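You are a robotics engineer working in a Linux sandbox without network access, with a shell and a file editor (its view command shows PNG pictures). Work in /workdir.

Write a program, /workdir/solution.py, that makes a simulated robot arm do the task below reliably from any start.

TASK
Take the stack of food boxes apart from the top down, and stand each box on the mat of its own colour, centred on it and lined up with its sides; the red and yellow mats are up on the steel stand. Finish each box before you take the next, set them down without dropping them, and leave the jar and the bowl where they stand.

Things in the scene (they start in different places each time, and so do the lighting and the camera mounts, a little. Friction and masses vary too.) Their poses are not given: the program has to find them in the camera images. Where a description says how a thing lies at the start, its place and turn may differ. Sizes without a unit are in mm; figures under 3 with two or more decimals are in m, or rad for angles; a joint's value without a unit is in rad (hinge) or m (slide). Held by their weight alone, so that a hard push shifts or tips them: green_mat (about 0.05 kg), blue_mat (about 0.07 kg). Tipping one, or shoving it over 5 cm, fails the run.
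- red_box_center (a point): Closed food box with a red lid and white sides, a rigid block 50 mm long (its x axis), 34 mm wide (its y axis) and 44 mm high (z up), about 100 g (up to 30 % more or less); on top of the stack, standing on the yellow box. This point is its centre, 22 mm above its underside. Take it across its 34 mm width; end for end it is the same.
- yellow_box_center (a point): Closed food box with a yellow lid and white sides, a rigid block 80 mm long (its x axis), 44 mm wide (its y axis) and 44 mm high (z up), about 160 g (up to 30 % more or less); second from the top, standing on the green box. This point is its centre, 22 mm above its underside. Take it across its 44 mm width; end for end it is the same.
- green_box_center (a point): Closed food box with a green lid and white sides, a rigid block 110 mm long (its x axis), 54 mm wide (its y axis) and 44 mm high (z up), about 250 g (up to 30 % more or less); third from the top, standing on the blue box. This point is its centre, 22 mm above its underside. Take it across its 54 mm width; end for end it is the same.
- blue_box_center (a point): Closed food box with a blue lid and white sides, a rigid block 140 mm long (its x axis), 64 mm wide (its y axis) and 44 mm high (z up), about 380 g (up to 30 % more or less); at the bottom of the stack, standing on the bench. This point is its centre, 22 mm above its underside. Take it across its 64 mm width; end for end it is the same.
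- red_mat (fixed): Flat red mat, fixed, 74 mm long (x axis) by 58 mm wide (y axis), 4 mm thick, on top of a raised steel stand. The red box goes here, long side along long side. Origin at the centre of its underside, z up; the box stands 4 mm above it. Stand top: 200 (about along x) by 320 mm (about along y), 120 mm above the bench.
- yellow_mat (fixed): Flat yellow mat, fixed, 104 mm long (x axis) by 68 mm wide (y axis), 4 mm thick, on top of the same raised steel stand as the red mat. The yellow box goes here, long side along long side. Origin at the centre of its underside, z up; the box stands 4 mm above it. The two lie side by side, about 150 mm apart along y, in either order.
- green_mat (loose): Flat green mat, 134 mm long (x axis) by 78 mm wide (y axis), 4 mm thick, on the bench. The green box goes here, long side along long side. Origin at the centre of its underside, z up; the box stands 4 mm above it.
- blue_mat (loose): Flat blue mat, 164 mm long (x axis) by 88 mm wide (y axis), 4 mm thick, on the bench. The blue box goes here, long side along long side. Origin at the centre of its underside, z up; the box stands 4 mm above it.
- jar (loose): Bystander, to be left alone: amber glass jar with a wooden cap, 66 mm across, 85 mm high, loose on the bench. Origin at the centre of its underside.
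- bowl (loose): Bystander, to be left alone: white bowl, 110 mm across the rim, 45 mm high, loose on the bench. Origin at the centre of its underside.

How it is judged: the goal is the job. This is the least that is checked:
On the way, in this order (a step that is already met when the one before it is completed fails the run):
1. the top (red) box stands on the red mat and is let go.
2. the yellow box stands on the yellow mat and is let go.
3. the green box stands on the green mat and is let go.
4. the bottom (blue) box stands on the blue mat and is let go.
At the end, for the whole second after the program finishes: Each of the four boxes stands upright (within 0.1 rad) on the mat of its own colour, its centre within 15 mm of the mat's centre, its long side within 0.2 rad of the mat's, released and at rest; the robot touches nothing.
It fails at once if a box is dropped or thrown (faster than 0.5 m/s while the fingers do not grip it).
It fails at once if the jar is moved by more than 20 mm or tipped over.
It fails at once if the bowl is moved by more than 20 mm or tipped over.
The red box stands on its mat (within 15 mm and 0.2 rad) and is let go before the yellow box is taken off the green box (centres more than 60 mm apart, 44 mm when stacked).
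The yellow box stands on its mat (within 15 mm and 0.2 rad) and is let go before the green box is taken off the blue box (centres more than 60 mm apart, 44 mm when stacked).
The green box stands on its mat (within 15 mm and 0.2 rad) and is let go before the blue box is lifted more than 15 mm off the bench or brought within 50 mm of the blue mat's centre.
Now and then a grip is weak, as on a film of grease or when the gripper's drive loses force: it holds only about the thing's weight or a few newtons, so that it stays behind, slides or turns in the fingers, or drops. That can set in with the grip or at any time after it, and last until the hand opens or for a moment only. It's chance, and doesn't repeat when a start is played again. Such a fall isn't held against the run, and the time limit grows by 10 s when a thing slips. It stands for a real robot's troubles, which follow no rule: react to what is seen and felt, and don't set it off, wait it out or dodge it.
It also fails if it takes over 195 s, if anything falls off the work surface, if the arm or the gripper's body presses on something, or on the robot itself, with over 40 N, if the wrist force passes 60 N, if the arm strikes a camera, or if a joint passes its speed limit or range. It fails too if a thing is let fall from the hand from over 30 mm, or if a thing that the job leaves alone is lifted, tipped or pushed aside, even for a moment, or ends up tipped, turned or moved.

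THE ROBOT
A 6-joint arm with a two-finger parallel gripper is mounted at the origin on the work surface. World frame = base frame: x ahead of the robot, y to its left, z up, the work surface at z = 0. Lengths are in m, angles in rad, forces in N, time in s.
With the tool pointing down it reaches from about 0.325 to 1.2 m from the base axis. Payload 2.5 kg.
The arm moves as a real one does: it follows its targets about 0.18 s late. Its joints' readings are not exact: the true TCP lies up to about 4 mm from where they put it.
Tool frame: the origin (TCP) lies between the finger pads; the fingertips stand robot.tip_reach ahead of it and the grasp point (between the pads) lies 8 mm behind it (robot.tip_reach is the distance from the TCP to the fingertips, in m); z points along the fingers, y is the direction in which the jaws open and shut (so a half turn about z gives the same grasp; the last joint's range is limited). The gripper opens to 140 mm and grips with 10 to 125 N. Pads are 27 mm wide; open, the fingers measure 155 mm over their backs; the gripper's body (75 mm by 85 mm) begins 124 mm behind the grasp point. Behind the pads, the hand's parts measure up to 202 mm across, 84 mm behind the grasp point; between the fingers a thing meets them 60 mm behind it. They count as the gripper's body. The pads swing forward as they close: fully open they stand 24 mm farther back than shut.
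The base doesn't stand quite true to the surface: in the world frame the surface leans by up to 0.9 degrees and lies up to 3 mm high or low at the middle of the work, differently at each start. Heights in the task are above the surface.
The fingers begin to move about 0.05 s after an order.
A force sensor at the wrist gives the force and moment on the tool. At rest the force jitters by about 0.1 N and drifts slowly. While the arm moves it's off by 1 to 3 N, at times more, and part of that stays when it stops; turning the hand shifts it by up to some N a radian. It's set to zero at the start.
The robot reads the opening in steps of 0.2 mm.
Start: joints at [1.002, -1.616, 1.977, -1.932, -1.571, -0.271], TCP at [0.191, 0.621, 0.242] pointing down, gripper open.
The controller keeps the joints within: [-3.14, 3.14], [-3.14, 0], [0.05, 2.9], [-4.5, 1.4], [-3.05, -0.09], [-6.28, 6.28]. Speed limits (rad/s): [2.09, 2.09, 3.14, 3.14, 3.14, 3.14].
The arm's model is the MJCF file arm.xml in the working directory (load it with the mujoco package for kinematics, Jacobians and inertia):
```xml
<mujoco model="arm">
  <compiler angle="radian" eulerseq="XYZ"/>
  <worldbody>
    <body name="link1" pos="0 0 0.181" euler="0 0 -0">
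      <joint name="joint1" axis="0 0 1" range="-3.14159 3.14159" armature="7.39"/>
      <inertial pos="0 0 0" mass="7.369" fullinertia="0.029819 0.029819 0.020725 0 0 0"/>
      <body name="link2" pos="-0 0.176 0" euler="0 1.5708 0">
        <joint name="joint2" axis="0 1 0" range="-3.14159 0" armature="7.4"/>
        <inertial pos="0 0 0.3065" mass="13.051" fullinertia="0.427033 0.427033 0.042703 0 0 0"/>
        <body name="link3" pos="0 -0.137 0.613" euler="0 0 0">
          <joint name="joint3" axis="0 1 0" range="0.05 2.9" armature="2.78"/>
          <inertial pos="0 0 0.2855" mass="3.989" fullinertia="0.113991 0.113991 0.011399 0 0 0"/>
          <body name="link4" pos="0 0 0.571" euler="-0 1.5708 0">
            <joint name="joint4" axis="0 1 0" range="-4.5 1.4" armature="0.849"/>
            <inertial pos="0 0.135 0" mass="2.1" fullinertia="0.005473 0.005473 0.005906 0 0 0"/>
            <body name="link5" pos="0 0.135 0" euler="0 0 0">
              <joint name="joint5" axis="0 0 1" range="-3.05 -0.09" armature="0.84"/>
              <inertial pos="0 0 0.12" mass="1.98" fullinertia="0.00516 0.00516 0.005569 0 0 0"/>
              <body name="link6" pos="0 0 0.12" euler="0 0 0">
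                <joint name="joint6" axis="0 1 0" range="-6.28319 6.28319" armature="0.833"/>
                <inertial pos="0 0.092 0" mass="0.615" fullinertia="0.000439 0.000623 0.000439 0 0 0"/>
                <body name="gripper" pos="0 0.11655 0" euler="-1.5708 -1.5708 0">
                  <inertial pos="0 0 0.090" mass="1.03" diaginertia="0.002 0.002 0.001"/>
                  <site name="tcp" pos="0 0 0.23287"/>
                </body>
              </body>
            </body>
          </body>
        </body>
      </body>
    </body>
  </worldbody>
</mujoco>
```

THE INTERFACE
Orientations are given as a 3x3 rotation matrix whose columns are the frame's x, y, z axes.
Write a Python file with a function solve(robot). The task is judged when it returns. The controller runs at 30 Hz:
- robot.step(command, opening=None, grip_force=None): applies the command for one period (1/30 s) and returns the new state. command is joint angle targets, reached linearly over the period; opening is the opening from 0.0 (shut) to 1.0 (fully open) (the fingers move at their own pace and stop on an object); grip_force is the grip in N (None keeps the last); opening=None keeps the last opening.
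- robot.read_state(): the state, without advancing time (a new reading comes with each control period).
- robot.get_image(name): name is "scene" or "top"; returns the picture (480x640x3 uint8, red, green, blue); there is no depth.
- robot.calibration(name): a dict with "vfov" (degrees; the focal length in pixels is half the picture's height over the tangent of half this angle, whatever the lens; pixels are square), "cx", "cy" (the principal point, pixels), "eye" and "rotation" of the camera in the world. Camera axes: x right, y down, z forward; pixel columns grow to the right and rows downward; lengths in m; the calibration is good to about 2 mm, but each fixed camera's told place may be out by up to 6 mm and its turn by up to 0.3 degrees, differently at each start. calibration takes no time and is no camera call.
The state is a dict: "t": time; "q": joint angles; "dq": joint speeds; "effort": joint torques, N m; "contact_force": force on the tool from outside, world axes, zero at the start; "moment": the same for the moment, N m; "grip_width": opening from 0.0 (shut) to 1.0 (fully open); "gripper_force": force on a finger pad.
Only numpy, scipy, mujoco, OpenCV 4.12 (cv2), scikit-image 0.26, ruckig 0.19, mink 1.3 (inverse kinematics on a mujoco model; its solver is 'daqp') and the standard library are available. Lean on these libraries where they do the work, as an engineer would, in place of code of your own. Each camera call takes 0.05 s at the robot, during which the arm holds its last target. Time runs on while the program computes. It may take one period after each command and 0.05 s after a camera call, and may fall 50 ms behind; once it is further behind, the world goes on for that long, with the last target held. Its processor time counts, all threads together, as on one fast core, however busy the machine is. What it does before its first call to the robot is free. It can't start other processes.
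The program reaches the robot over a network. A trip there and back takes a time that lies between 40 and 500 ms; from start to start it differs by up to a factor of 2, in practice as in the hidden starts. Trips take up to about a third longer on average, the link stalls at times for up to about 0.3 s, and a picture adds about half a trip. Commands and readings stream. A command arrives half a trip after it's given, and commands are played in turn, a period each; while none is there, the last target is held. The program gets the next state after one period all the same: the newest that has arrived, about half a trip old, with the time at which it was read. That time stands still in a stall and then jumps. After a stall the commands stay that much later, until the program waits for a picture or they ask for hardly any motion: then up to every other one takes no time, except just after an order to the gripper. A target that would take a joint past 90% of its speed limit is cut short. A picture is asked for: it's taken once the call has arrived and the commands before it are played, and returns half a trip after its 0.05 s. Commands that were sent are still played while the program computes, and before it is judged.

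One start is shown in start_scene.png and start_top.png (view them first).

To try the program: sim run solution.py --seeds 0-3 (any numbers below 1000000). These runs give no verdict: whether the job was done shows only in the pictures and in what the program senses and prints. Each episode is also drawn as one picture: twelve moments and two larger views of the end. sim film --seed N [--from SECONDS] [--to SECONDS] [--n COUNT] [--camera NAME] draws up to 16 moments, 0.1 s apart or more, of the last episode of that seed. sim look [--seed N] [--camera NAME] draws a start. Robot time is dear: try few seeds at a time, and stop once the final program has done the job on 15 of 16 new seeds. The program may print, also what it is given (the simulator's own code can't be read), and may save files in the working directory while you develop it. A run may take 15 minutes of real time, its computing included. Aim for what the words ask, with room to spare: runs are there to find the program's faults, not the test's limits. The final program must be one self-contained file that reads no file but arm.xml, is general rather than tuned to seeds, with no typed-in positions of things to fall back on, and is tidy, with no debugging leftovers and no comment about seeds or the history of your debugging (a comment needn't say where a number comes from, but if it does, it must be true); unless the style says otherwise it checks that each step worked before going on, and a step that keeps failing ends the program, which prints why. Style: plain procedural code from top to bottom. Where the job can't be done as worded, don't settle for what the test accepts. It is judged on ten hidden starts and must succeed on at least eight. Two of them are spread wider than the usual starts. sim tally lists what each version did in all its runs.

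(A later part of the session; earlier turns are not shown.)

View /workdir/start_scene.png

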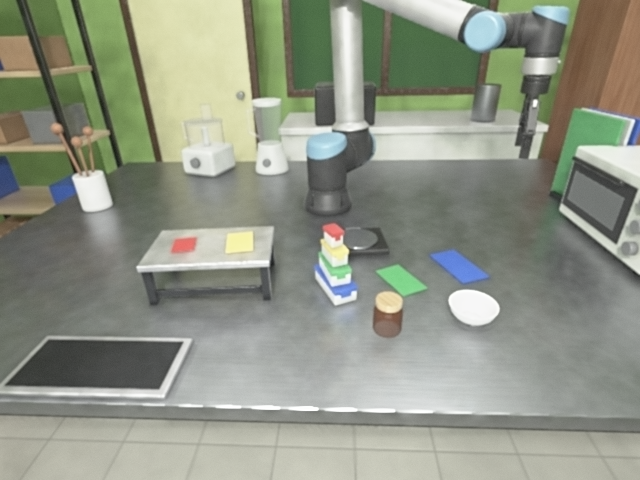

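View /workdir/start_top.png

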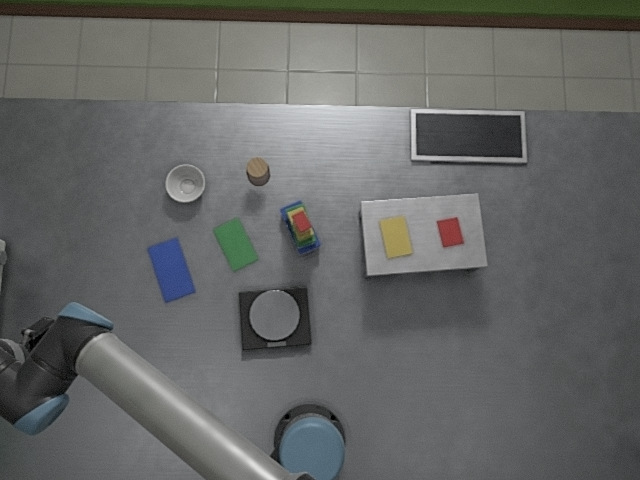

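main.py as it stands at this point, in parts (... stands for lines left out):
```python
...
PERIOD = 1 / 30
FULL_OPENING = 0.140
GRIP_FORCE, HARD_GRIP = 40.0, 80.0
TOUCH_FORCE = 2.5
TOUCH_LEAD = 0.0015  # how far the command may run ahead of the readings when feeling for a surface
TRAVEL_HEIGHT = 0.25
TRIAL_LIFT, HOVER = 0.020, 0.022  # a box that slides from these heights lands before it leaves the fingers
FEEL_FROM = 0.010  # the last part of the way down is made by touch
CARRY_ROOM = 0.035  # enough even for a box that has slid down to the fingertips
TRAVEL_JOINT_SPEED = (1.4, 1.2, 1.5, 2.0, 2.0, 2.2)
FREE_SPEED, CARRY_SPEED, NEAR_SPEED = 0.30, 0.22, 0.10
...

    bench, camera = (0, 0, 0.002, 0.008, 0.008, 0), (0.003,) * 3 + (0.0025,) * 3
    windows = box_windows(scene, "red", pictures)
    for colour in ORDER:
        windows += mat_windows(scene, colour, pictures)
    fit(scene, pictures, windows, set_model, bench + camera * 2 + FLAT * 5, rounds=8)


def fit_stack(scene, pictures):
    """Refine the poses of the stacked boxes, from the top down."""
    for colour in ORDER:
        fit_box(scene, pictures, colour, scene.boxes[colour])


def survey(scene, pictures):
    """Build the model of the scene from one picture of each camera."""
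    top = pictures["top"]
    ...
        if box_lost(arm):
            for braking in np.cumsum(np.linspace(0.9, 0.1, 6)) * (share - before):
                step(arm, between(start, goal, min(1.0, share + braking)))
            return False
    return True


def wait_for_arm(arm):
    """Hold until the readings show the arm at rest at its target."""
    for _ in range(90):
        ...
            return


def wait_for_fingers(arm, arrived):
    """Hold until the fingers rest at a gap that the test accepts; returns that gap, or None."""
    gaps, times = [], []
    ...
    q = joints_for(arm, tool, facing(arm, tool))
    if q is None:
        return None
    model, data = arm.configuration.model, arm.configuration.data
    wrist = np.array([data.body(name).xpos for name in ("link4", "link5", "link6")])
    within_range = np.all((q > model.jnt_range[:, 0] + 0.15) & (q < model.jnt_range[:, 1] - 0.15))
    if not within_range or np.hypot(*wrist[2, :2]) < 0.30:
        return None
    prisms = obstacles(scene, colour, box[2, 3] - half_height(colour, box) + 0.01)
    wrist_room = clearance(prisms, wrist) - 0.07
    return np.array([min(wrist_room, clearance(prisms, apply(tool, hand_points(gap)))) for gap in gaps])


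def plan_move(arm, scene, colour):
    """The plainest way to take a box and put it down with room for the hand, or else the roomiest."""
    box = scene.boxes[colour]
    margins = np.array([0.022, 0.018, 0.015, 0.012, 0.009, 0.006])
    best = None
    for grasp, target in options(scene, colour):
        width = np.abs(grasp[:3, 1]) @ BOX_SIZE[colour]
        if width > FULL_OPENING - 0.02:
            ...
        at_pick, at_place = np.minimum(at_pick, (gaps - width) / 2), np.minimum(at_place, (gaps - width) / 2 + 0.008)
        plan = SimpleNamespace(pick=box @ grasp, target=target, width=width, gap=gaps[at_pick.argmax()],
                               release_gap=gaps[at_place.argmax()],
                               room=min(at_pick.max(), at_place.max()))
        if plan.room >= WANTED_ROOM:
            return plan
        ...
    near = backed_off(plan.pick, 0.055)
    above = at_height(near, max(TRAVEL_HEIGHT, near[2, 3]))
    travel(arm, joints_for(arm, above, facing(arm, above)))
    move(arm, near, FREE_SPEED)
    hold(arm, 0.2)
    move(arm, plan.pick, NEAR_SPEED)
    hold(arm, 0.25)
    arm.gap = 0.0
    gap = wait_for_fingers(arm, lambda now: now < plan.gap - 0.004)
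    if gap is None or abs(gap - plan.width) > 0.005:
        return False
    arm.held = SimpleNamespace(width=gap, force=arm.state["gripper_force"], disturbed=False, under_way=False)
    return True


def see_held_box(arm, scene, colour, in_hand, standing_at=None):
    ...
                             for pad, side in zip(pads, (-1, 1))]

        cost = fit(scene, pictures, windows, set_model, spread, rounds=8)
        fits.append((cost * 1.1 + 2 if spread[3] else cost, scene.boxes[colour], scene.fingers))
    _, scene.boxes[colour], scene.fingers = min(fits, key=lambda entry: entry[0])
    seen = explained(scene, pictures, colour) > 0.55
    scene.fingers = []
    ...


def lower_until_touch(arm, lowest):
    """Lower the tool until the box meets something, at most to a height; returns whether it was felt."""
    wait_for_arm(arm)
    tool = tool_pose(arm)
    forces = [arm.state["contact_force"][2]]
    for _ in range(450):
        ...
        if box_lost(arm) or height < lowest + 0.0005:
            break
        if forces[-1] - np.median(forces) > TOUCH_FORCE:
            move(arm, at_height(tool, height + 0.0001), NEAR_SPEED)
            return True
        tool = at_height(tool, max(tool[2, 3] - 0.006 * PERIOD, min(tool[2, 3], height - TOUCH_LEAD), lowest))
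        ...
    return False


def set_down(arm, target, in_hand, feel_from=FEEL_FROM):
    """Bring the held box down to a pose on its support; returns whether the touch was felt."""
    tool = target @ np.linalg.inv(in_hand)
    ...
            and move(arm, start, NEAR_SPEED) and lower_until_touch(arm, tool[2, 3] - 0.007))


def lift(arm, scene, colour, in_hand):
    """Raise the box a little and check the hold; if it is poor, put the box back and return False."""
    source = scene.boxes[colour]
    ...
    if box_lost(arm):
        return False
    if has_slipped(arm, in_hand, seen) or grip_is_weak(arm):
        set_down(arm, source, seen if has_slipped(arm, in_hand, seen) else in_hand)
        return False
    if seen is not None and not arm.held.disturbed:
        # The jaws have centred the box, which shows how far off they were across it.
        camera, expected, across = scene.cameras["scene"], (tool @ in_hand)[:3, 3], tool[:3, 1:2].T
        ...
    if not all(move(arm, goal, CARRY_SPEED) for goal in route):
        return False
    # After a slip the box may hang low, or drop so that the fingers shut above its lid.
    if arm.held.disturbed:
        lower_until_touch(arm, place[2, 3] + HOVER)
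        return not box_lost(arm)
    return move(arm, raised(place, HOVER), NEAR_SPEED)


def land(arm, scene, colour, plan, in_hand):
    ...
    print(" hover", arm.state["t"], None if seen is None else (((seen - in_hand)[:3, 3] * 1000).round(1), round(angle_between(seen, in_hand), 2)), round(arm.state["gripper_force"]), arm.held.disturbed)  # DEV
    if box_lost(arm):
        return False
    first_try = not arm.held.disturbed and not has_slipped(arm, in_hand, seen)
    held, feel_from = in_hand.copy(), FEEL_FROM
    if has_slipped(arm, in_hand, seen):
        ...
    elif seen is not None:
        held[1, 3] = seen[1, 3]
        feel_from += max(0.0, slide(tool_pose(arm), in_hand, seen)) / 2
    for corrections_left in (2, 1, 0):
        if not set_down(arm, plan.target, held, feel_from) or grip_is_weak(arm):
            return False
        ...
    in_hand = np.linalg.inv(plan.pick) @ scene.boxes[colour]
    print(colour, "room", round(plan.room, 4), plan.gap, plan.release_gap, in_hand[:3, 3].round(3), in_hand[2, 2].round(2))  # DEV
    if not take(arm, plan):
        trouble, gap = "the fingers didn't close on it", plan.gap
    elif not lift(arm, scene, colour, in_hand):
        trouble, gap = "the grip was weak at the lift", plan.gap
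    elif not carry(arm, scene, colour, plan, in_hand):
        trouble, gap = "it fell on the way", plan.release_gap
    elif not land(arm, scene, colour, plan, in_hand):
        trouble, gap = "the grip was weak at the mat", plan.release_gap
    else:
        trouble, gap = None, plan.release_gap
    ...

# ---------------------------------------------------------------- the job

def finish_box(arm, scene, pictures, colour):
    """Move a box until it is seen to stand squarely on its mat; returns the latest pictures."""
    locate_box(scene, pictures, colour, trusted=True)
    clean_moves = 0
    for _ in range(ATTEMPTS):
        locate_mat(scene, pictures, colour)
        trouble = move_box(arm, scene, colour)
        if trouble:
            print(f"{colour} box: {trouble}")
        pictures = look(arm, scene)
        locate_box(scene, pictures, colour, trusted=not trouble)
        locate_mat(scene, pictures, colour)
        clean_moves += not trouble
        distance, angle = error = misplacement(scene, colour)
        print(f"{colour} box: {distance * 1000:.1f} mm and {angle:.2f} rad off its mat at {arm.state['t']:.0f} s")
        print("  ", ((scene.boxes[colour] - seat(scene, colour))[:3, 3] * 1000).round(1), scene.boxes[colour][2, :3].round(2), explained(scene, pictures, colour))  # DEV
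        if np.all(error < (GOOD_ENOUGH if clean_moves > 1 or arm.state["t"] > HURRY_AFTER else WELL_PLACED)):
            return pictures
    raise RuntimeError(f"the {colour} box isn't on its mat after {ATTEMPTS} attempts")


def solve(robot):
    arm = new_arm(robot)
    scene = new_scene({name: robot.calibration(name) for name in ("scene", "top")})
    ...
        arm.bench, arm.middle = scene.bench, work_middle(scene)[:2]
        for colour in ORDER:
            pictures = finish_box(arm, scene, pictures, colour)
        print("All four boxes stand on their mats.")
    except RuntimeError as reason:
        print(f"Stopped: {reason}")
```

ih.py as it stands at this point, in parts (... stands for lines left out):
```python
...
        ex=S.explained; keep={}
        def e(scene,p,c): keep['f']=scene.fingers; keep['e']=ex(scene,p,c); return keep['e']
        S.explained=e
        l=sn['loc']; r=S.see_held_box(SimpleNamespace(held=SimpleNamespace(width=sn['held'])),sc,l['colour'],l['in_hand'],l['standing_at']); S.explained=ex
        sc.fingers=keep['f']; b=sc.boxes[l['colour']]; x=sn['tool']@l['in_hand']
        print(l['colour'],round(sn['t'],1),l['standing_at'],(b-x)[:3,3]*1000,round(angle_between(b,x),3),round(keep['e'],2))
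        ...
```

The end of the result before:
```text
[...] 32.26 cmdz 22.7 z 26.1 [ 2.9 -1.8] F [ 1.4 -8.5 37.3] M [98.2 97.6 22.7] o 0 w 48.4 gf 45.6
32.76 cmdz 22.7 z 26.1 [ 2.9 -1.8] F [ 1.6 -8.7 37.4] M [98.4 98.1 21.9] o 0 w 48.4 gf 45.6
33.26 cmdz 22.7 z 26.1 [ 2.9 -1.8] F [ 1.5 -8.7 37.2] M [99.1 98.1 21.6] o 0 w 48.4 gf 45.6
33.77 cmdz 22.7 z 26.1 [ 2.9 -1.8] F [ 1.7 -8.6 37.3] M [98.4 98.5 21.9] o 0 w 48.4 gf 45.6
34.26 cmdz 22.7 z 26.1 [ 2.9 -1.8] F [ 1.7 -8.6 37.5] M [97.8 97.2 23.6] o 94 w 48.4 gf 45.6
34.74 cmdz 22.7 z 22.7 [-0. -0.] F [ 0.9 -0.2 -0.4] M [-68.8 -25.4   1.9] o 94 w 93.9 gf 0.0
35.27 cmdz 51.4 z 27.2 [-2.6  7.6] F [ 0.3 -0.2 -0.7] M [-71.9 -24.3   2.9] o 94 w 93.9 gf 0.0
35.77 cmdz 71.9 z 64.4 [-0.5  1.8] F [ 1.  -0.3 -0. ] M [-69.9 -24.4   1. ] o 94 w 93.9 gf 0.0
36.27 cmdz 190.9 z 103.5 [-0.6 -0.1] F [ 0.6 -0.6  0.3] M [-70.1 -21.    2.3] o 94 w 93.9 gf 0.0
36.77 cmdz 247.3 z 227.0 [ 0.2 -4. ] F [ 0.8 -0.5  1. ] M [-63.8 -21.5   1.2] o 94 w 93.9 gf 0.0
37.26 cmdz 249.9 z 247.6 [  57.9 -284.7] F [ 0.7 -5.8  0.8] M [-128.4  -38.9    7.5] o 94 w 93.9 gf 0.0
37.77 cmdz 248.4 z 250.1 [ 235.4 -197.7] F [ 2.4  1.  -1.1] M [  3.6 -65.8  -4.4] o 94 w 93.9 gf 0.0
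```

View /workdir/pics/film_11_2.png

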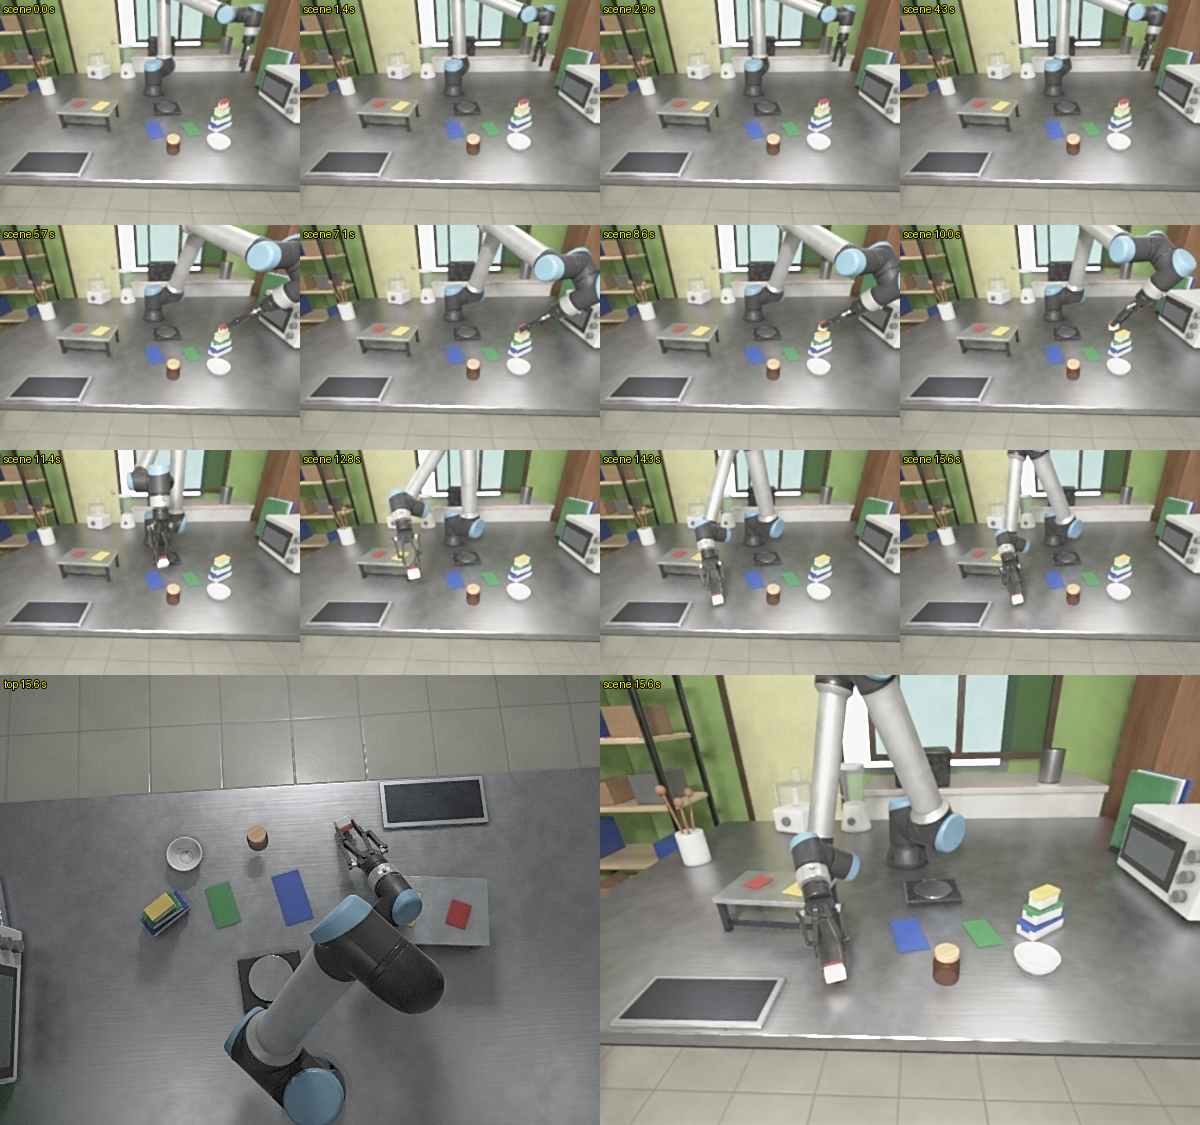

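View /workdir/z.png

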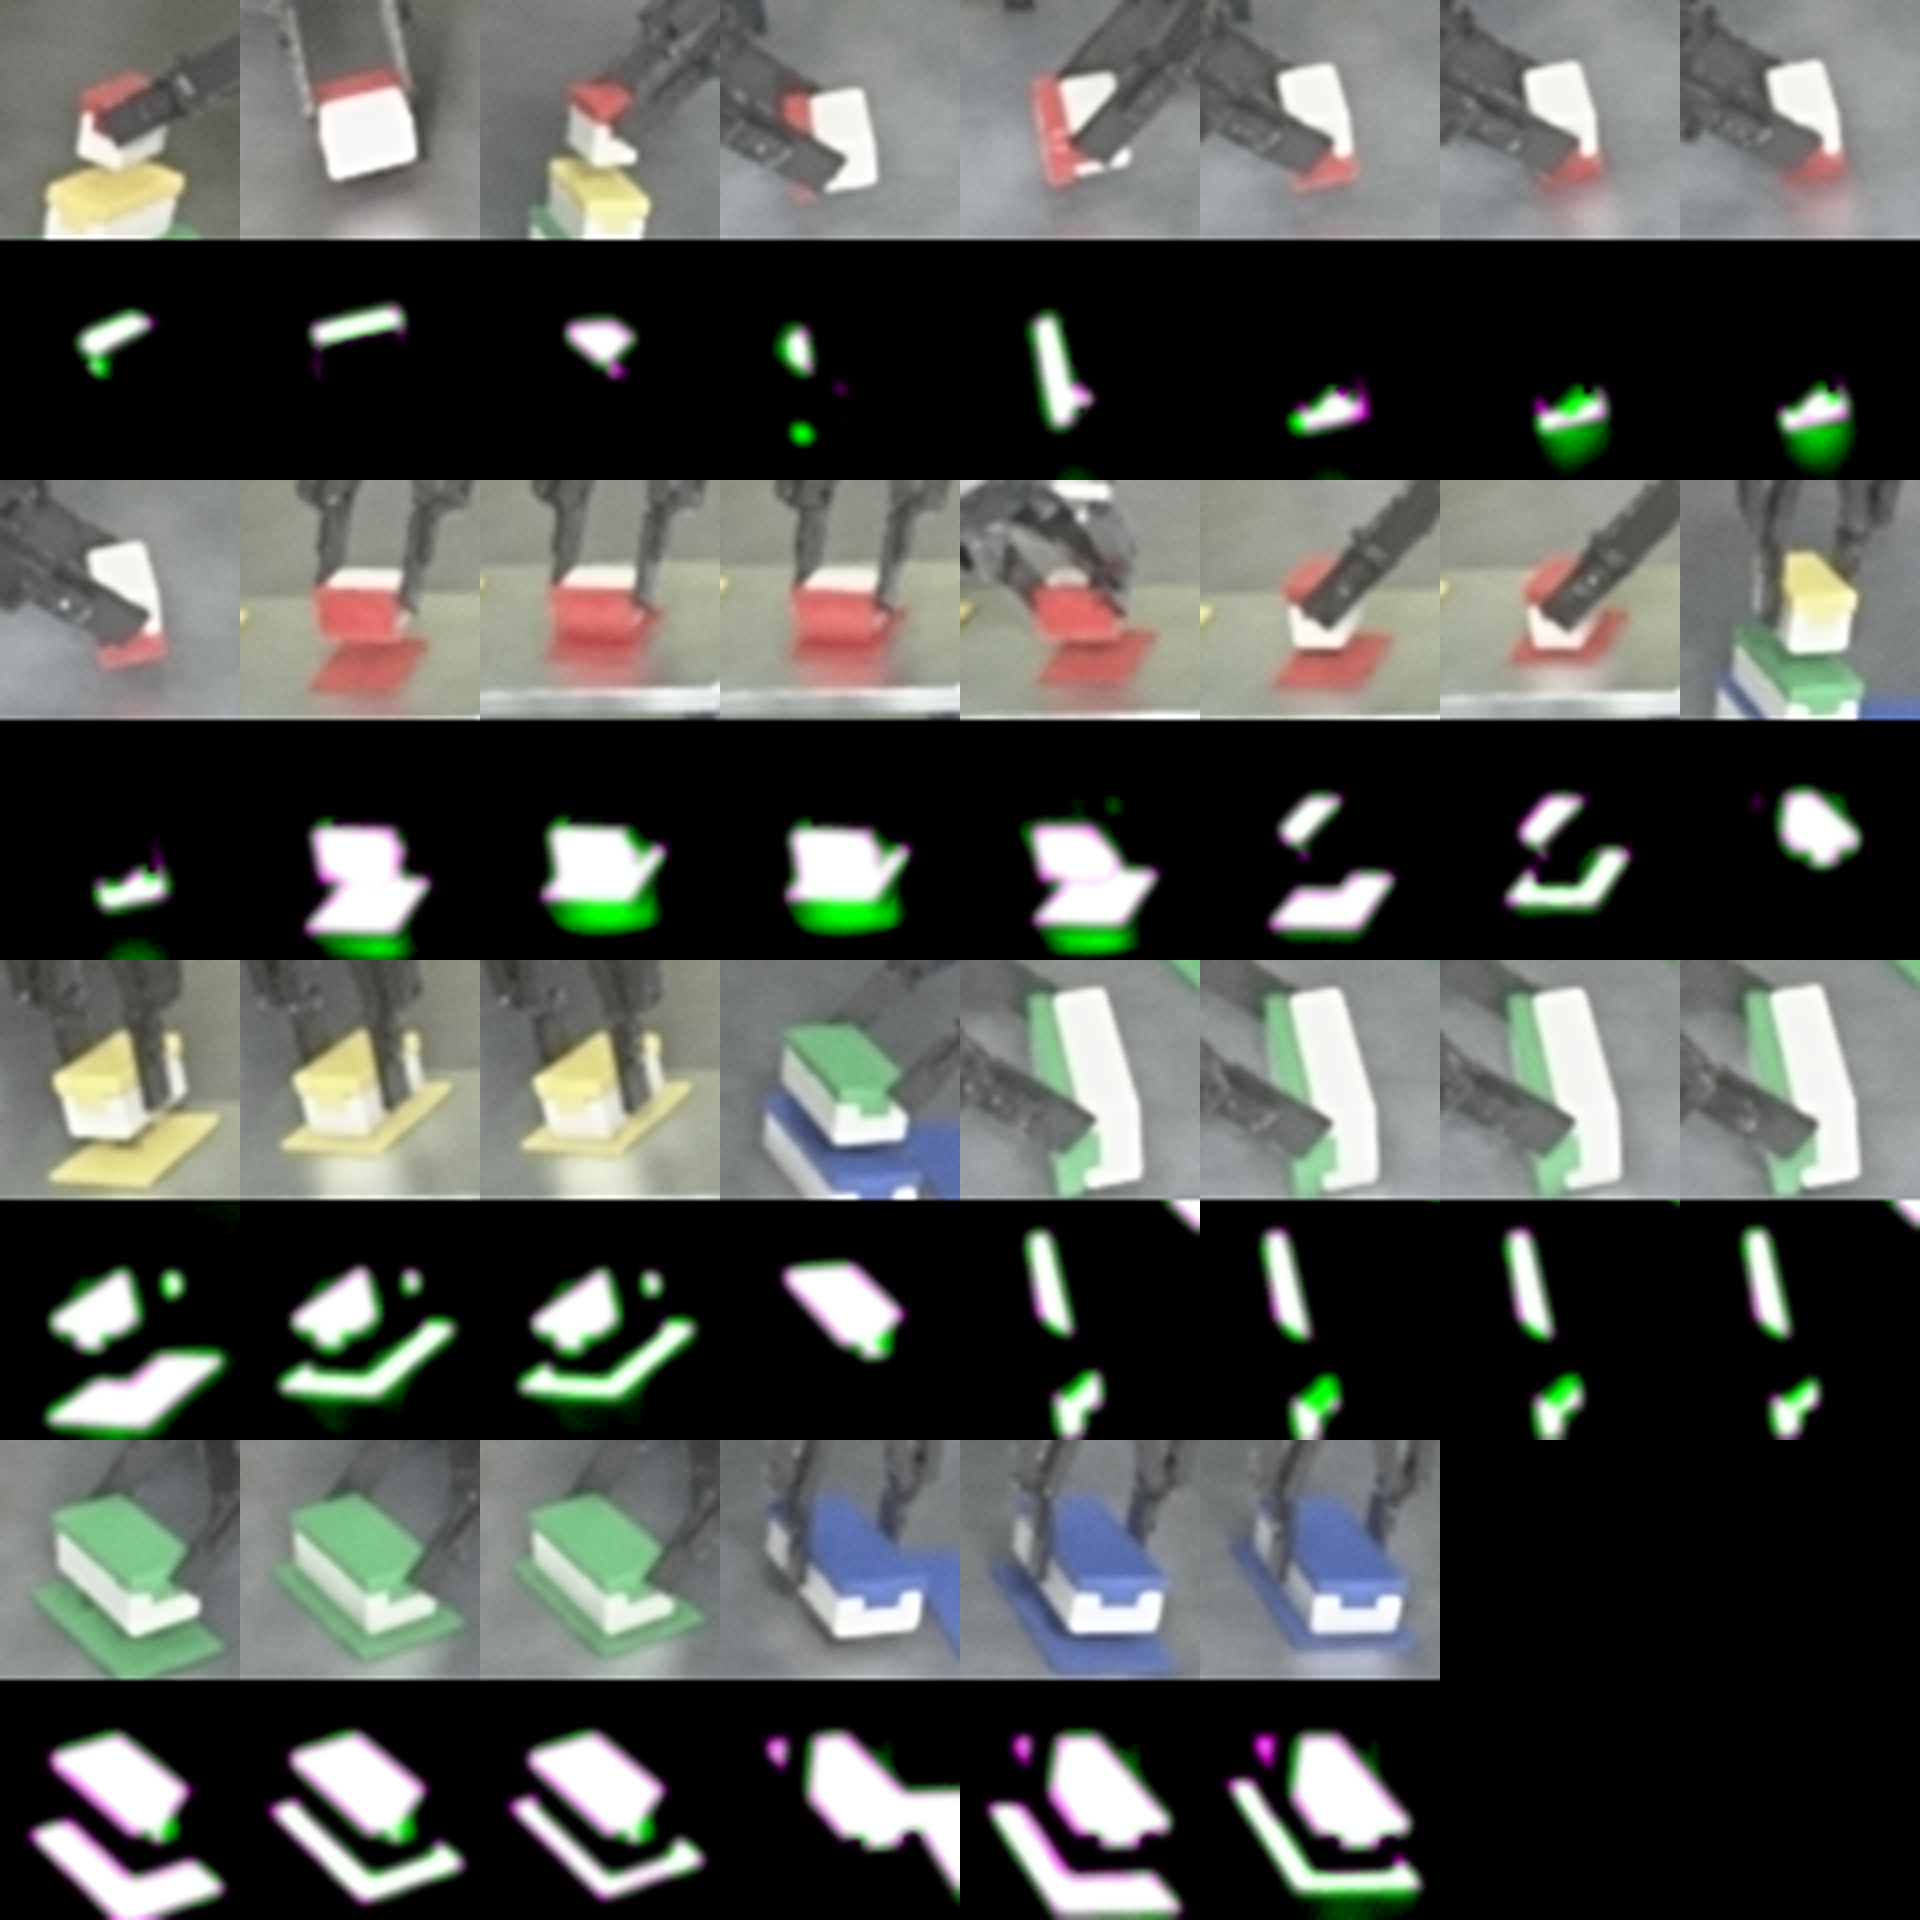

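```bash
cd /workdir; python3 - <<'E'
s=open('main.py').read()
def rep(a,b):
    global s
    assert s.count(a)==1,(s.count(a),a); s=s.replace(a,b)
def sub(a,b,new):
    global s
    i=s.index(a); j=s.index(b,i); s=s[:i]+new+s[j:]
rep("TOUCH_FORCE = 2.5\n","TOUCH_FORCE, BUMP_FORCE = 2.5, 8.0\n")
rep("TRAVEL_HEIGHT = 0.25\n","TRAVEL_HEIGHT = 0.25\nWRIST_RADIUS = 0.08\nLOW_WRIST_LIMIT = (0.60, 0.40)  # beyond this |y| the wrist stays above this z, clear of things at the bench's sides\n")
sub("def move(","def wait_for_fingers",'''def bumped(arm, force_before):
    """If the tool presses down on something, ease off and return True."""
    if arm.state["contact_force"][2] - force_before < BUMP_FORCE:
        return False
    move(arm, raised(tool_pose(arm, arm.state["q"]), 0.002), FREE_SPEED)
    return True


def move(arm, goal, speed, guarded=False):
    """Move the tool in a straight line; returns False if it stopped because the box was lost.

    A guarded move waits for the arm to arrive, and also stops if the tool bumps into something.
    """
    start, force_before = tool_pose(arm), arm.state["contact_force"][2]
    length = max(np.linalg.norm(goal[:3, 3] - start[:3, 3]), TURN_RADIUS * angle_between(start, goal), 1e-6)
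    shares = [0.0] + [done[0] / length for done in profile([0.0], [length], [speed], 0.3)]
    for before, share in zip(shares, shares[1:]):
        step(arm, between(start, goal, share))
        if guarded and bumped(arm, force_before):
            return False
        if box_lost(arm):
            for braking in np.cumsum(np.linspace(0.9, 0.1, 6)) * (share - before):
                step(arm, between(start, goal, min(1.0, share + braking)))
            return False
    for _ in range(90 if guarded else 0):
        step(arm)
        if bumped(arm, force_before) or box_lost(arm):
            return False
        if np.abs(arm.state["q"] - arm.q).max() < 0.001 and np.abs(arm.state["dq"]).max() < 0.012:
            break
    return True


''')
rep('''    move(arm, plan.pick, NEAR_SPEED)
    hold(arm, 0.25)
''','''    if not move(arm, plan.pick, NEAR_SPEED, guarded=True):
        return False
''')
rep('''    move(arm, near, FREE_SPEED)
    hold(arm, 0.2)
''','''    move(arm, near, FREE_SPEED)
    hold(arm, 0.3)
''')
rep('''    """Lower the tool until the box meets something, at most to a height; returns whether it was felt."""
    wait_for_arm(arm)
''','''    """Lower the resting tool until the box meets something, at most to a height; returns whether it did."""
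''')
rep("height + 0.0001), NEAR","height + 0.0001), NEAR")
sub("def set_down","def lift(",'''def set_down(arm, target, in_hand, feel_from):
    """Bring the held box down to a pose on its support; returns whether the touch was felt."""
    tool = target @ np.linalg.inv(in_hand)
    start = raised(tool, feel_from)
    if move(arm, at_height(tool, max(tool_pose(arm)[2, 3], start[2, 3])), NEAR_SPEED):
        if not move(arm, start, NEAR_SPEED, guarded=True):
            hold(arm, 0.6)
    return not box_lost(arm) and lower_until_touch(arm, tool[2, 3] - 0.007)


def allow_for_slip(arm, scene, colour, target, in_hand, seen):
    """The hold to assume in setting a box down, and the height from which to feel for its support."""
    held, feel_from = in_hand.copy(), FEEL_FROM
    if seen is None:
        return held, HOVER
    sunk = slide(tool_pose(arm), in_hand, seen)
    if not has_slipped(arm, in_hand, seen):
        held[1, 3] = seen[1, 3]
        return held, feel_from + max(0.0, sunk) / 2
    feel_from += max(0.0, -sunk)
    room = room_for(arm, scene, colour, target, target @ np.linalg.inv(seen), [arm.held.width])
    if room is not None and room[0] > 0.005:
        return seen, feel_from
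    # There is no room to lean the hand so as to level the box, which lands on one end instead.
    held[:3, 3] = seen[:3, 3]
    return held, feel_from + BOX_SIZE[colour][0] / 2 * np.sin(angle_between(in_hand, seen))


''')
rep("set_down(arm, source, seen if has_slipped(arm, in_hand, seen) else in_hand)","set_down(arm, source, *allow_for_slip(arm, scene, colour, source, in_hand, seen))")
rep("def lift(arm, scene, colour, in_hand)","def lift(arm, scene, colour, plan, in_hand)")
rep("not lift(arm, scene, colour, in_hand)","not lift(arm, scene, colour, plan, in_hand)")
rep("if seen is not None and not arm.held.disturbed:","if seen is not None and plan.upright and not arm.held.disturbed:")
rep('''    if arm.held.disturbed:
        lower_until_touch(arm, place[2, 3] + HOVER)
        return not box_lost(arm)
''','''    if arm.held.disturbed:
        if move(arm, route[-1], NEAR_SPEED, guarded=True):
            lower_until_touch(arm, place[2, 3] + HOVER)
        return not box_lost(arm)
''')
sub("    first_try = not arm","    for corrections_left",'''    may_learn = plan.upright and not arm.held.disturbed and not has_slipped(arm, in_hand, seen)
    held, feel_from = allow_for_slip(arm, scene, colour, plan.target, in_hand, seen)
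''')
s=s.replace("first_try","may_learn")
rep('''            return False
        tool = tool_pose(arm)
        seen = see_held_box(arm, scene, colour, held,''','''            return False
        if plan.target[2, 2] < 0.5:
            return True
        tool = tool_pose(arm)
        seen = see_held_box(arm, scene, colour, held,''')
rep('''        fits.append((cost * 1.1 + 2 if spread[3] else cost, scene.boxes[colour], scene.fingers))
''','''        if spread[3]:
            # A turn has to fit clearly better, and much better if no slip was felt.
            cost = cost * 1.1 + 2 if arm.held.disturbed else cost * 1.6 + 8
        fits.append((cost, scene.boxes[colour], scene.fingers))
''')
sub("    model, data = arm.configuration.model","def plan_move",'''    model, data = arm.configuration.model, arm.configuration.data
    first, second, third = (data.body(name).xpos for name in ("link4", "link5", "link6"))
    wrist = np.array([first, (first + second) / 2, second, (second + third) / 2, third])
    within_range = np.all((q > model.jnt_range[:, 0] + 0.15) & (q < model.jnt_range[:, 1] - 0.15))
    astray = np.any((np.abs(wrist[:, 1]) > LOW_WRIST_LIMIT[0]) & (wrist[:, 2] < LOW_WRIST_LIMIT[1]))
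    if not within_range or astray or np.hypot(*third[:2]) < 0.30:
        return None
    floor = box[2, 3] - half_height(colour, box)
    prisms = obstacles(scene, colour, floor + 0.01)
    wrist_room = clearance(prisms, wrist) - WRIST_RADIUS
    hands = [apply(tool, hand_points(gap)) for gap in gaps]
    # Heights are known better than places, so the fingertips may come nearer to the floor.
    return np.array([min(wrist_room, clearance(prisms, hand), 2 * (hand[:, 2].min() - floor)) for hand in hands])


''')
rep("room=min(at_pick.max(), at_place.max()))","room=min(at_pick.max(), at_place.max()),\n                               upright=min(box[2, 2], target[2, 2]) > 0.99)")
sub("def finish_box","def solve",'''def finish_box(arm, scene, pictures, colour):
    """Move a box until it is seen to stand squarely on its mat; returns the latest pictures."""
    locate_box(scene, pictures, colour, trusted=True)
    locate_mat(scene, pictures, colour)
    landings = 0
    for _ in range(ATTEMPTS):
        trouble = move_box(arm, scene, colour)
        if trouble:
            print(f"{colour} box: {trouble}")
        pictures = look(arm, scene)
        locate_box(scene, pictures, colour, trusted=not trouble)
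        locate_mat(scene, pictures, colour)
        error = misplacement(scene, colour)
        print(f"{colour} box: {error[0] * 1000:.1f} mm and {error[1]:.2f} rad off its mat at {arm.state['t']:.0f} s")
        print("  ", ((scene.boxes[colour] - seat(scene, colour))[:3, 3] * 1000).round(1), scene.boxes[colour][2, :3].round(2), explained(scene, pictures, colour))  # DEV
        landings += np.all(error < GOOD_ENOUGH)
        if np.all(error < (GOOD_ENOUGH if landings > 1 or arm.state["t"] > HURRY_AFTER else WELL_PLACED)):
            return pictures
    raise RuntimeError(f"the {colour} box isn't on its mat after {ATTEMPTS} attempts")


''')
rep('''        print("All four''','''        for colour in ORDER:
            locate_box(scene, pictures, colour, trusted=True)
            if np.any(misplacement(scene, colour) > GOOD_ENOUGH):
                print(f"{colour} box: it has been knocked out of place")
                pictures = finish_box(arm, scene, pictures, colour)
        print("All four''')
rep('"the fingers didn\'t close on it"','"the fingers didn\'t get hold of it"')
rep('"the grip was weak at the lift"','"the hold was poor at the lift"'); rep('"the grip was weak at the mat"','"the hold was poor at the mat"')
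open('main.py','w').write(s)
E
sed -i "s/SimpleNamespace(width=sn\['held'\])/SimpleNamespace(width=sn['held'],disturbed=False)/" ih.py
cat main.py rec.py > dev.py; python3 ih.py data/r_17175546579017.pkl data/r_17303844218672.pkl | head -4;  sim run dev.py --seeds 100-103
```

```text
red 8.3 None [ 1.25  -3.82  -1.161] 0.0 1.11
red 14.4 None [ 0.179  0.06  -5.4  ] 0.0 1.21
red 7.8 None [ 0.112  0.157 -0.13 ] 0.0 0.94
red 13.7 None [ 2.355 -3.78   5.547] 0.0 1.04
seed 100: ran (85.28 s, 3.36 s of it while the program computed)
  peaks (forces smoothed over 0.04 s; joint_speed as a share of its limit): {'wrist_N': 20.27, 'joint_speed': 0.67}
  printed:
    red room 0.022 0.078 0.078 [ 0. -0.  0.] -1.0
     lift 8.6417 (array([-0.1,  4.6,  0.9]), 0.0) 40 False
     across [6.3] [-1.8  0.  -2.3  3.1 -0.1  3.8]
     hover 13.8083 (array([ 0.1,  4.4, -1.1]), 0.0) 39 False
     down 18.8583 dz -1.2 [-2.1 -1.8  0. ]
     offset [-1.4  0.1 -4.3  7.1  0.1 -3.4]
    red box: 3.7 mm and 0.01 rad off its mat at 23 s
       [-3.5 -1.3  0. ] [-0.  0.  1.] 0.9296378
    yellow room 0.022 0.088 0.088 [ 0. -0.  0.] -1.0
     lift 28.8667 (array([ 0.8,  0.1, -0.3]), 0.0) 41 False
     across [-0.5] [-1.3  0.1 -4.1  7.   0.1 -3.7]
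     hover 35.7917 (array([ 0.5,  0.9, -0.7]), 0.0) 41 False
     down 40.75 dz -1.2 [-3.  -1.6  0. ]
     offset [ 1.1 -0.7 -6.5  8.  -0.4 -4.4]
    yellow box: 3.7 mm and 0.02 rad off its mat at 45 s
       [-3.4 -1.4  0. ] [-0.  0.  1.] 0.9550804
    green room 0.022 0.098 0.098 [-0.  0.  0.] -1.0
     lift 51.025 (array([-0.1, -1.1,  0.7]), 0.0) 42 False
     across [0.1] [ 1.1 -0.7 -6.5  8.1 -0.4 -4.4]
     hover 55.8167 (array([ 1.7,  2.3, -0.7]), 0.0) 42 False
     down 60.575 dz -1.0 [-0.2  2.1  0. ]
     offset [ 0.8 -1.7 -6.2  8.1 -0.6 -4.2]
    green box: 2.0 mm and 0.00 rad off its mat at 65 s
       [-0.9  1.8  0. ] [-0.  0.  1.] 0.9377415
    blue room 0.022 0.108 0.108 [ 0. -0.  0.] -1.0
     lift 70.975 (array([0. , 1. , 0.8]), 0.0) 42 False
     across [2.3] [ 0.6 -1.5 -6.5  8.7 -0.9 -3.5]
     hover 74.925 (array([0.7, 0. , 0.3]), 0.0) 42 False
     down 79.325 dz -0.1 [-2.1  2.  -0. ]
     offset [ 1.4 -2.2 -6.6  7.9 -0.2 -3.5]
    blue box: 3.8 mm and 0.00 rad off its mat at 83 s
       [-2.6  2.8  0. ] [-0.  0.  1.] 0.94782007
    All four boxes stand on their mats.
    data/r_17478412485943.pkl
seed 101: ran (86.06 s, 3.16 s of it while the program computed)
  peaks (forces smoothed over 0.04 s; joint_speed as a share of its limit): {'wrist_N': 22.27, 'joint_speed': 0.67}
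  printed:
    red room 0.022 0.078 0.078 [0. 0. 0.] -1.0
     lift 8.4083 (array([ 0.2, -0.1,  2.5]), 0.0) 40 False
     across [5.2] [-1.4  0.8 -1.8  2.2 -1.3  2.9]
     hover 14.55 (array([ 0.2, -1.9, -0.8]), 0.0) 40 False
     down 18.8667 dz 0.1 [-3.8 -2.   0. ]
     offset [-1.1  1.6 -5.3  2.  -0.8  1.4]
     down 21.7583 dz 0.2 [-0.9 -0.7  0. ]
    red box: 0.6 mm and 0.00 rad off its mat at 26 s
       [ 0.3 -0.5  0. ] [ 0. -0.  1.] 0.9424931
    yellow room 0.022 0.088 0.088 [0. 0. 0.] -1.0
     lift 31.65 (array([ 0.7, -2.3,  1.4]), 0.0) 48 True
     hover 39.7 (array([ 0.9, -1. ,  3.6]), 0.0) 48 True
     down 43.3583 dz 4.4 [-2.1 -0.9  0. ]
    yellow box: 1.8 mm and 0.02 rad off its mat at 47 s
       [-1.6 -0.9  0. ] [-0.  0.  1.] 1.0012187
    green room 0.022 0.098 0.098 [0. 0. 0.] -1.0
     lift 53.1833 (array([ 0.8, -1.4,  0.7]), 0.0) 41 False
     across [-0.4] [-1.2  1.6 -5.1  1.9 -0.7  1.1]
     hover 57.3833 (array([ 1.8,  0.9, -0.2]), 0.0) 41 False
     down 61.3417 dz 1.6 [-0.9  2.3  0. ]
     offset [-0.7  2.3 -4.9  1.3 -2.3  0.9]
    green box: 3.6 mm and 0.02 rad off its mat at 65 s
       [-2.3  2.7  0. ] [-0.  0.  1.] 0.9890772
    blue room 0.022 0.108 0.108 [0. 0. 0.] -1.0
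     lift 71.4167 (array([ 0.3, -1. ,  1.1]), 0.0) 42 False
     across [0.4] [-0.6  2.3 -5.   1.4 -2.4  1. ]
     hover 76.7417 (array([0.2, 0.4, 6.2]), 0.0) 41 False
     down 79.975 dz 6.8 [-1.9  0.9  0. ]
     offset [ 0.4  4.4 -4.9  1.2 -2.7  1.3]
    blue box: 2.0 mm and 0.01 rad off its mat at 84 s
       [-1.6  1.2  0. ] [-0.  0.  1.] 1.0001493
    All four boxes stand on their mats.
    data/r_17475146621807.pkl
seed 102: ran (92.52 s, 3.54 s of it while the program computed)
  peaks (forces smoothed over 0.04 s; joint_speed as a share of its limit): {'wrist_N': 21.01, 'joint_speed': 0.67}
  printed:
    red room 0.022 0.078 0.078 [0. 0. 0.] -1.0
     lift 9.675 (array([0. , 2.2, 0.2]), 0.0) 40 False
     across [2.4] [-0.7  0.1 -0.4  1.7 -0.2  1.1]
     hover 14.8583 (array([ 0.3, -2.6,  2.1]), 0.0) 40 False
     down 19.65 dz 2.0 [-2.5 -1.1 -0. ]
     offset [-0.9  0.4 -3.6  0.7 -0.3  2.1]
    red box: 2.7 mm and 0.00 rad off its mat at 24 s
       [-2.4 -1.2  0. ] [ 0. -0.  1.] 0.90870225
    yellow room 0.022 0.088 0.088 [ 0. -0.  0.] -1.0
     lift 30.475 (array([ 0.8, -0.2,  1.1]), 0.0) 40 False
     across [1.1] [-1.4  0.5 -3.8  1.1 -0.3  2.6]
     hover 35.075 (array([1.1, 0.4, 1.7]), 0.0) 40 False
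     down 39.5917 dz 1.6 [-1.2 -1.6  0. ]
     offset [ 0.1  0.5 -4.8  1.9 -0.2  2.5]
    yellow box: 1.9 mm and 0.04 rad off its mat at 44 s
       [-1.5 -1.2  0. ] [ 0. -0.  1.] 0.98948807
    green room 0.022 0.098 0.098 [0. 0. 0.] -1.0
     lift 50.6833 (array([ 0.7, -0.2, -0.4]), 0.0) 41 False
     across [-0.7] [ 0.5  0.5 -4.7  1.7 -0.2  2.4]
     hover 60.075 (array([1.1, 1.8, 3.2]), 0.0) 87 True
     down 64.0833 dz 5.6 [-4.   1.4  0. ]
     down 67.3167 dz 5.6 [-0.4 -0.3 -0. ]
    green box: 0.8 mm and 0.00 rad off its mat at 72 s
       [-0.8 -0.1  0. ] [ 0. -0.  1.] 0.9747252
    blue room 0.022 0.108 0.108 [ 0. -0.  0.] -1.0
     lift 78.4917 (array([-0.1, -0.2,  0.2]), 0.0) 41 False
     across [0.] [ 0.5  0.5 -4.7  1.7 -0.2  2.4]
     hover 81.925 (array([0.3, 0.5, 0.6]), 0.0) 41 False
     down 86.6583 dz 0.1 [-2.9  2.3  0. ]
     offset [ 0.4 -0.5 -3.8  1.   0.1  1.3]
    blue box: 4.9 mm and 0.00 rad off its mat at 90 s
       [-3.7  3.2  0. ] [-0. -0.  1.] 0.9621674
    All four boxes stand on their mats.
    data/r_17475618624405.pkl
seed 103: ran (85.23 s, 3.27 s of it while the program computed)
  peaks (forces smoothed over 0.04 s; joint_speed as a share of its limit): {'wrist_N': 19.15, 'joint_speed': 0.67}
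  printed:
    red room 0.022 0.078 0.078 [0. 0. 0.] -1.0
     lift 8.9167 (array([0.3, 0.2, 1.7]), 0.0) 40 False
     across [2.1] [-0.2  0.1 -0.2  1.2 -0.4  1.4]
     hover 14.0583 (array([ 0.1, -3. , -0.6]), 0.0) 40 False
     down 18.575 dz 0.7 [-4.3 -1.2  0. ]
     offset [ 0.3  1.2 -6.7 -0.5 -0.5  3.4]
     down 21.4917 dz 0.7 [-0.5 -0.6 -0. ]
    red box: 1.6 mm and 0.01 rad off its mat at 26 s
       [-0.5 -1.5  0. ] [ 0. -0.  1.] 0.96315867
    yellow room 0.022 0.088 0.088 [0. 0. 0.] -1.0
     lift 31.35 (array([ 0.9, -1.5,  1.3]), 0.0) 41 False
     across [-0.2] [ 0.3  1.2 -6.7 -0.6 -0.5  3.2]
     hover 38.1083 (array([ 0.7, -0.3,  0.2]), 0.0) 41 False
     down 42.3667 dz 1.0 [-3.  -1.6  0. ]
     offset [ 0.2  1.2 -8.9 -0.3 -0.6  2.5]
    yellow box: 3.8 mm and 0.01 rad off its mat at 47 s
       [-3.4 -1.6  0. ] [-0.  0.  1.] 0.9487758
    green room 0.022 0.098 0.098 [0. 0. 0.] -1.0
     lift 52.7667 (array([ 0.8, -0.9,  0.3]), 0.0) 41 False
     across [-0.7] [ 0.1  1.2 -8.9 -0.5 -0.5  2.2]
     hover 57.3167 (array([ 0. , -0.3,  0.9]), 0.0) 41 False
     down 61.3917 dz 1.2 [-0.4  0.2 -0. ]
     offset [ 0.2  1.7 -8.9 -0.7 -0.9  2.2]
    green box: 0.4 mm and 0.01 rad off its mat at 66 s
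       [-0.2  0.4  0. ] [-0.  0.  1.] 0.98428994
    blue room 0.022 0.108 0.108 [0. 0. 0.] -1.0
     lift 71.8 (array([0. , 0.2, 0.5]), 0.0) 42 False
     across [0.7] [-0.1  1.7 -9.  -0.5 -1.1  2.4]
     hover 75.0667 (array([-0.5,  0.1,  0.5]), 0.0) 42 False
     down 79.2667 dz 1.2 [-1.2  0.4  0. ]
     offset [-0.1  3.2 -8.8 -0.8 -1.2  2.4]
    blue box: 1.9 mm and 0.01 rad off its mat at 83 s
       [-1.5  1.2  0. ] [-0.  0.  1.] 0.94662523
    All four boxes stand on their mats.
    data/r_17471800134184.pkl
seed 100 drawn, picture: /workdir/pics/film_16_100.png
seed 101 drawn, picture: /workdir/pics/film_16_101.png
seed 102 drawn, picture: /workdir/pics/film_16_102.png
seed 103 drawn, picture: /workdir/pics/film_16_103.png
4 run
```

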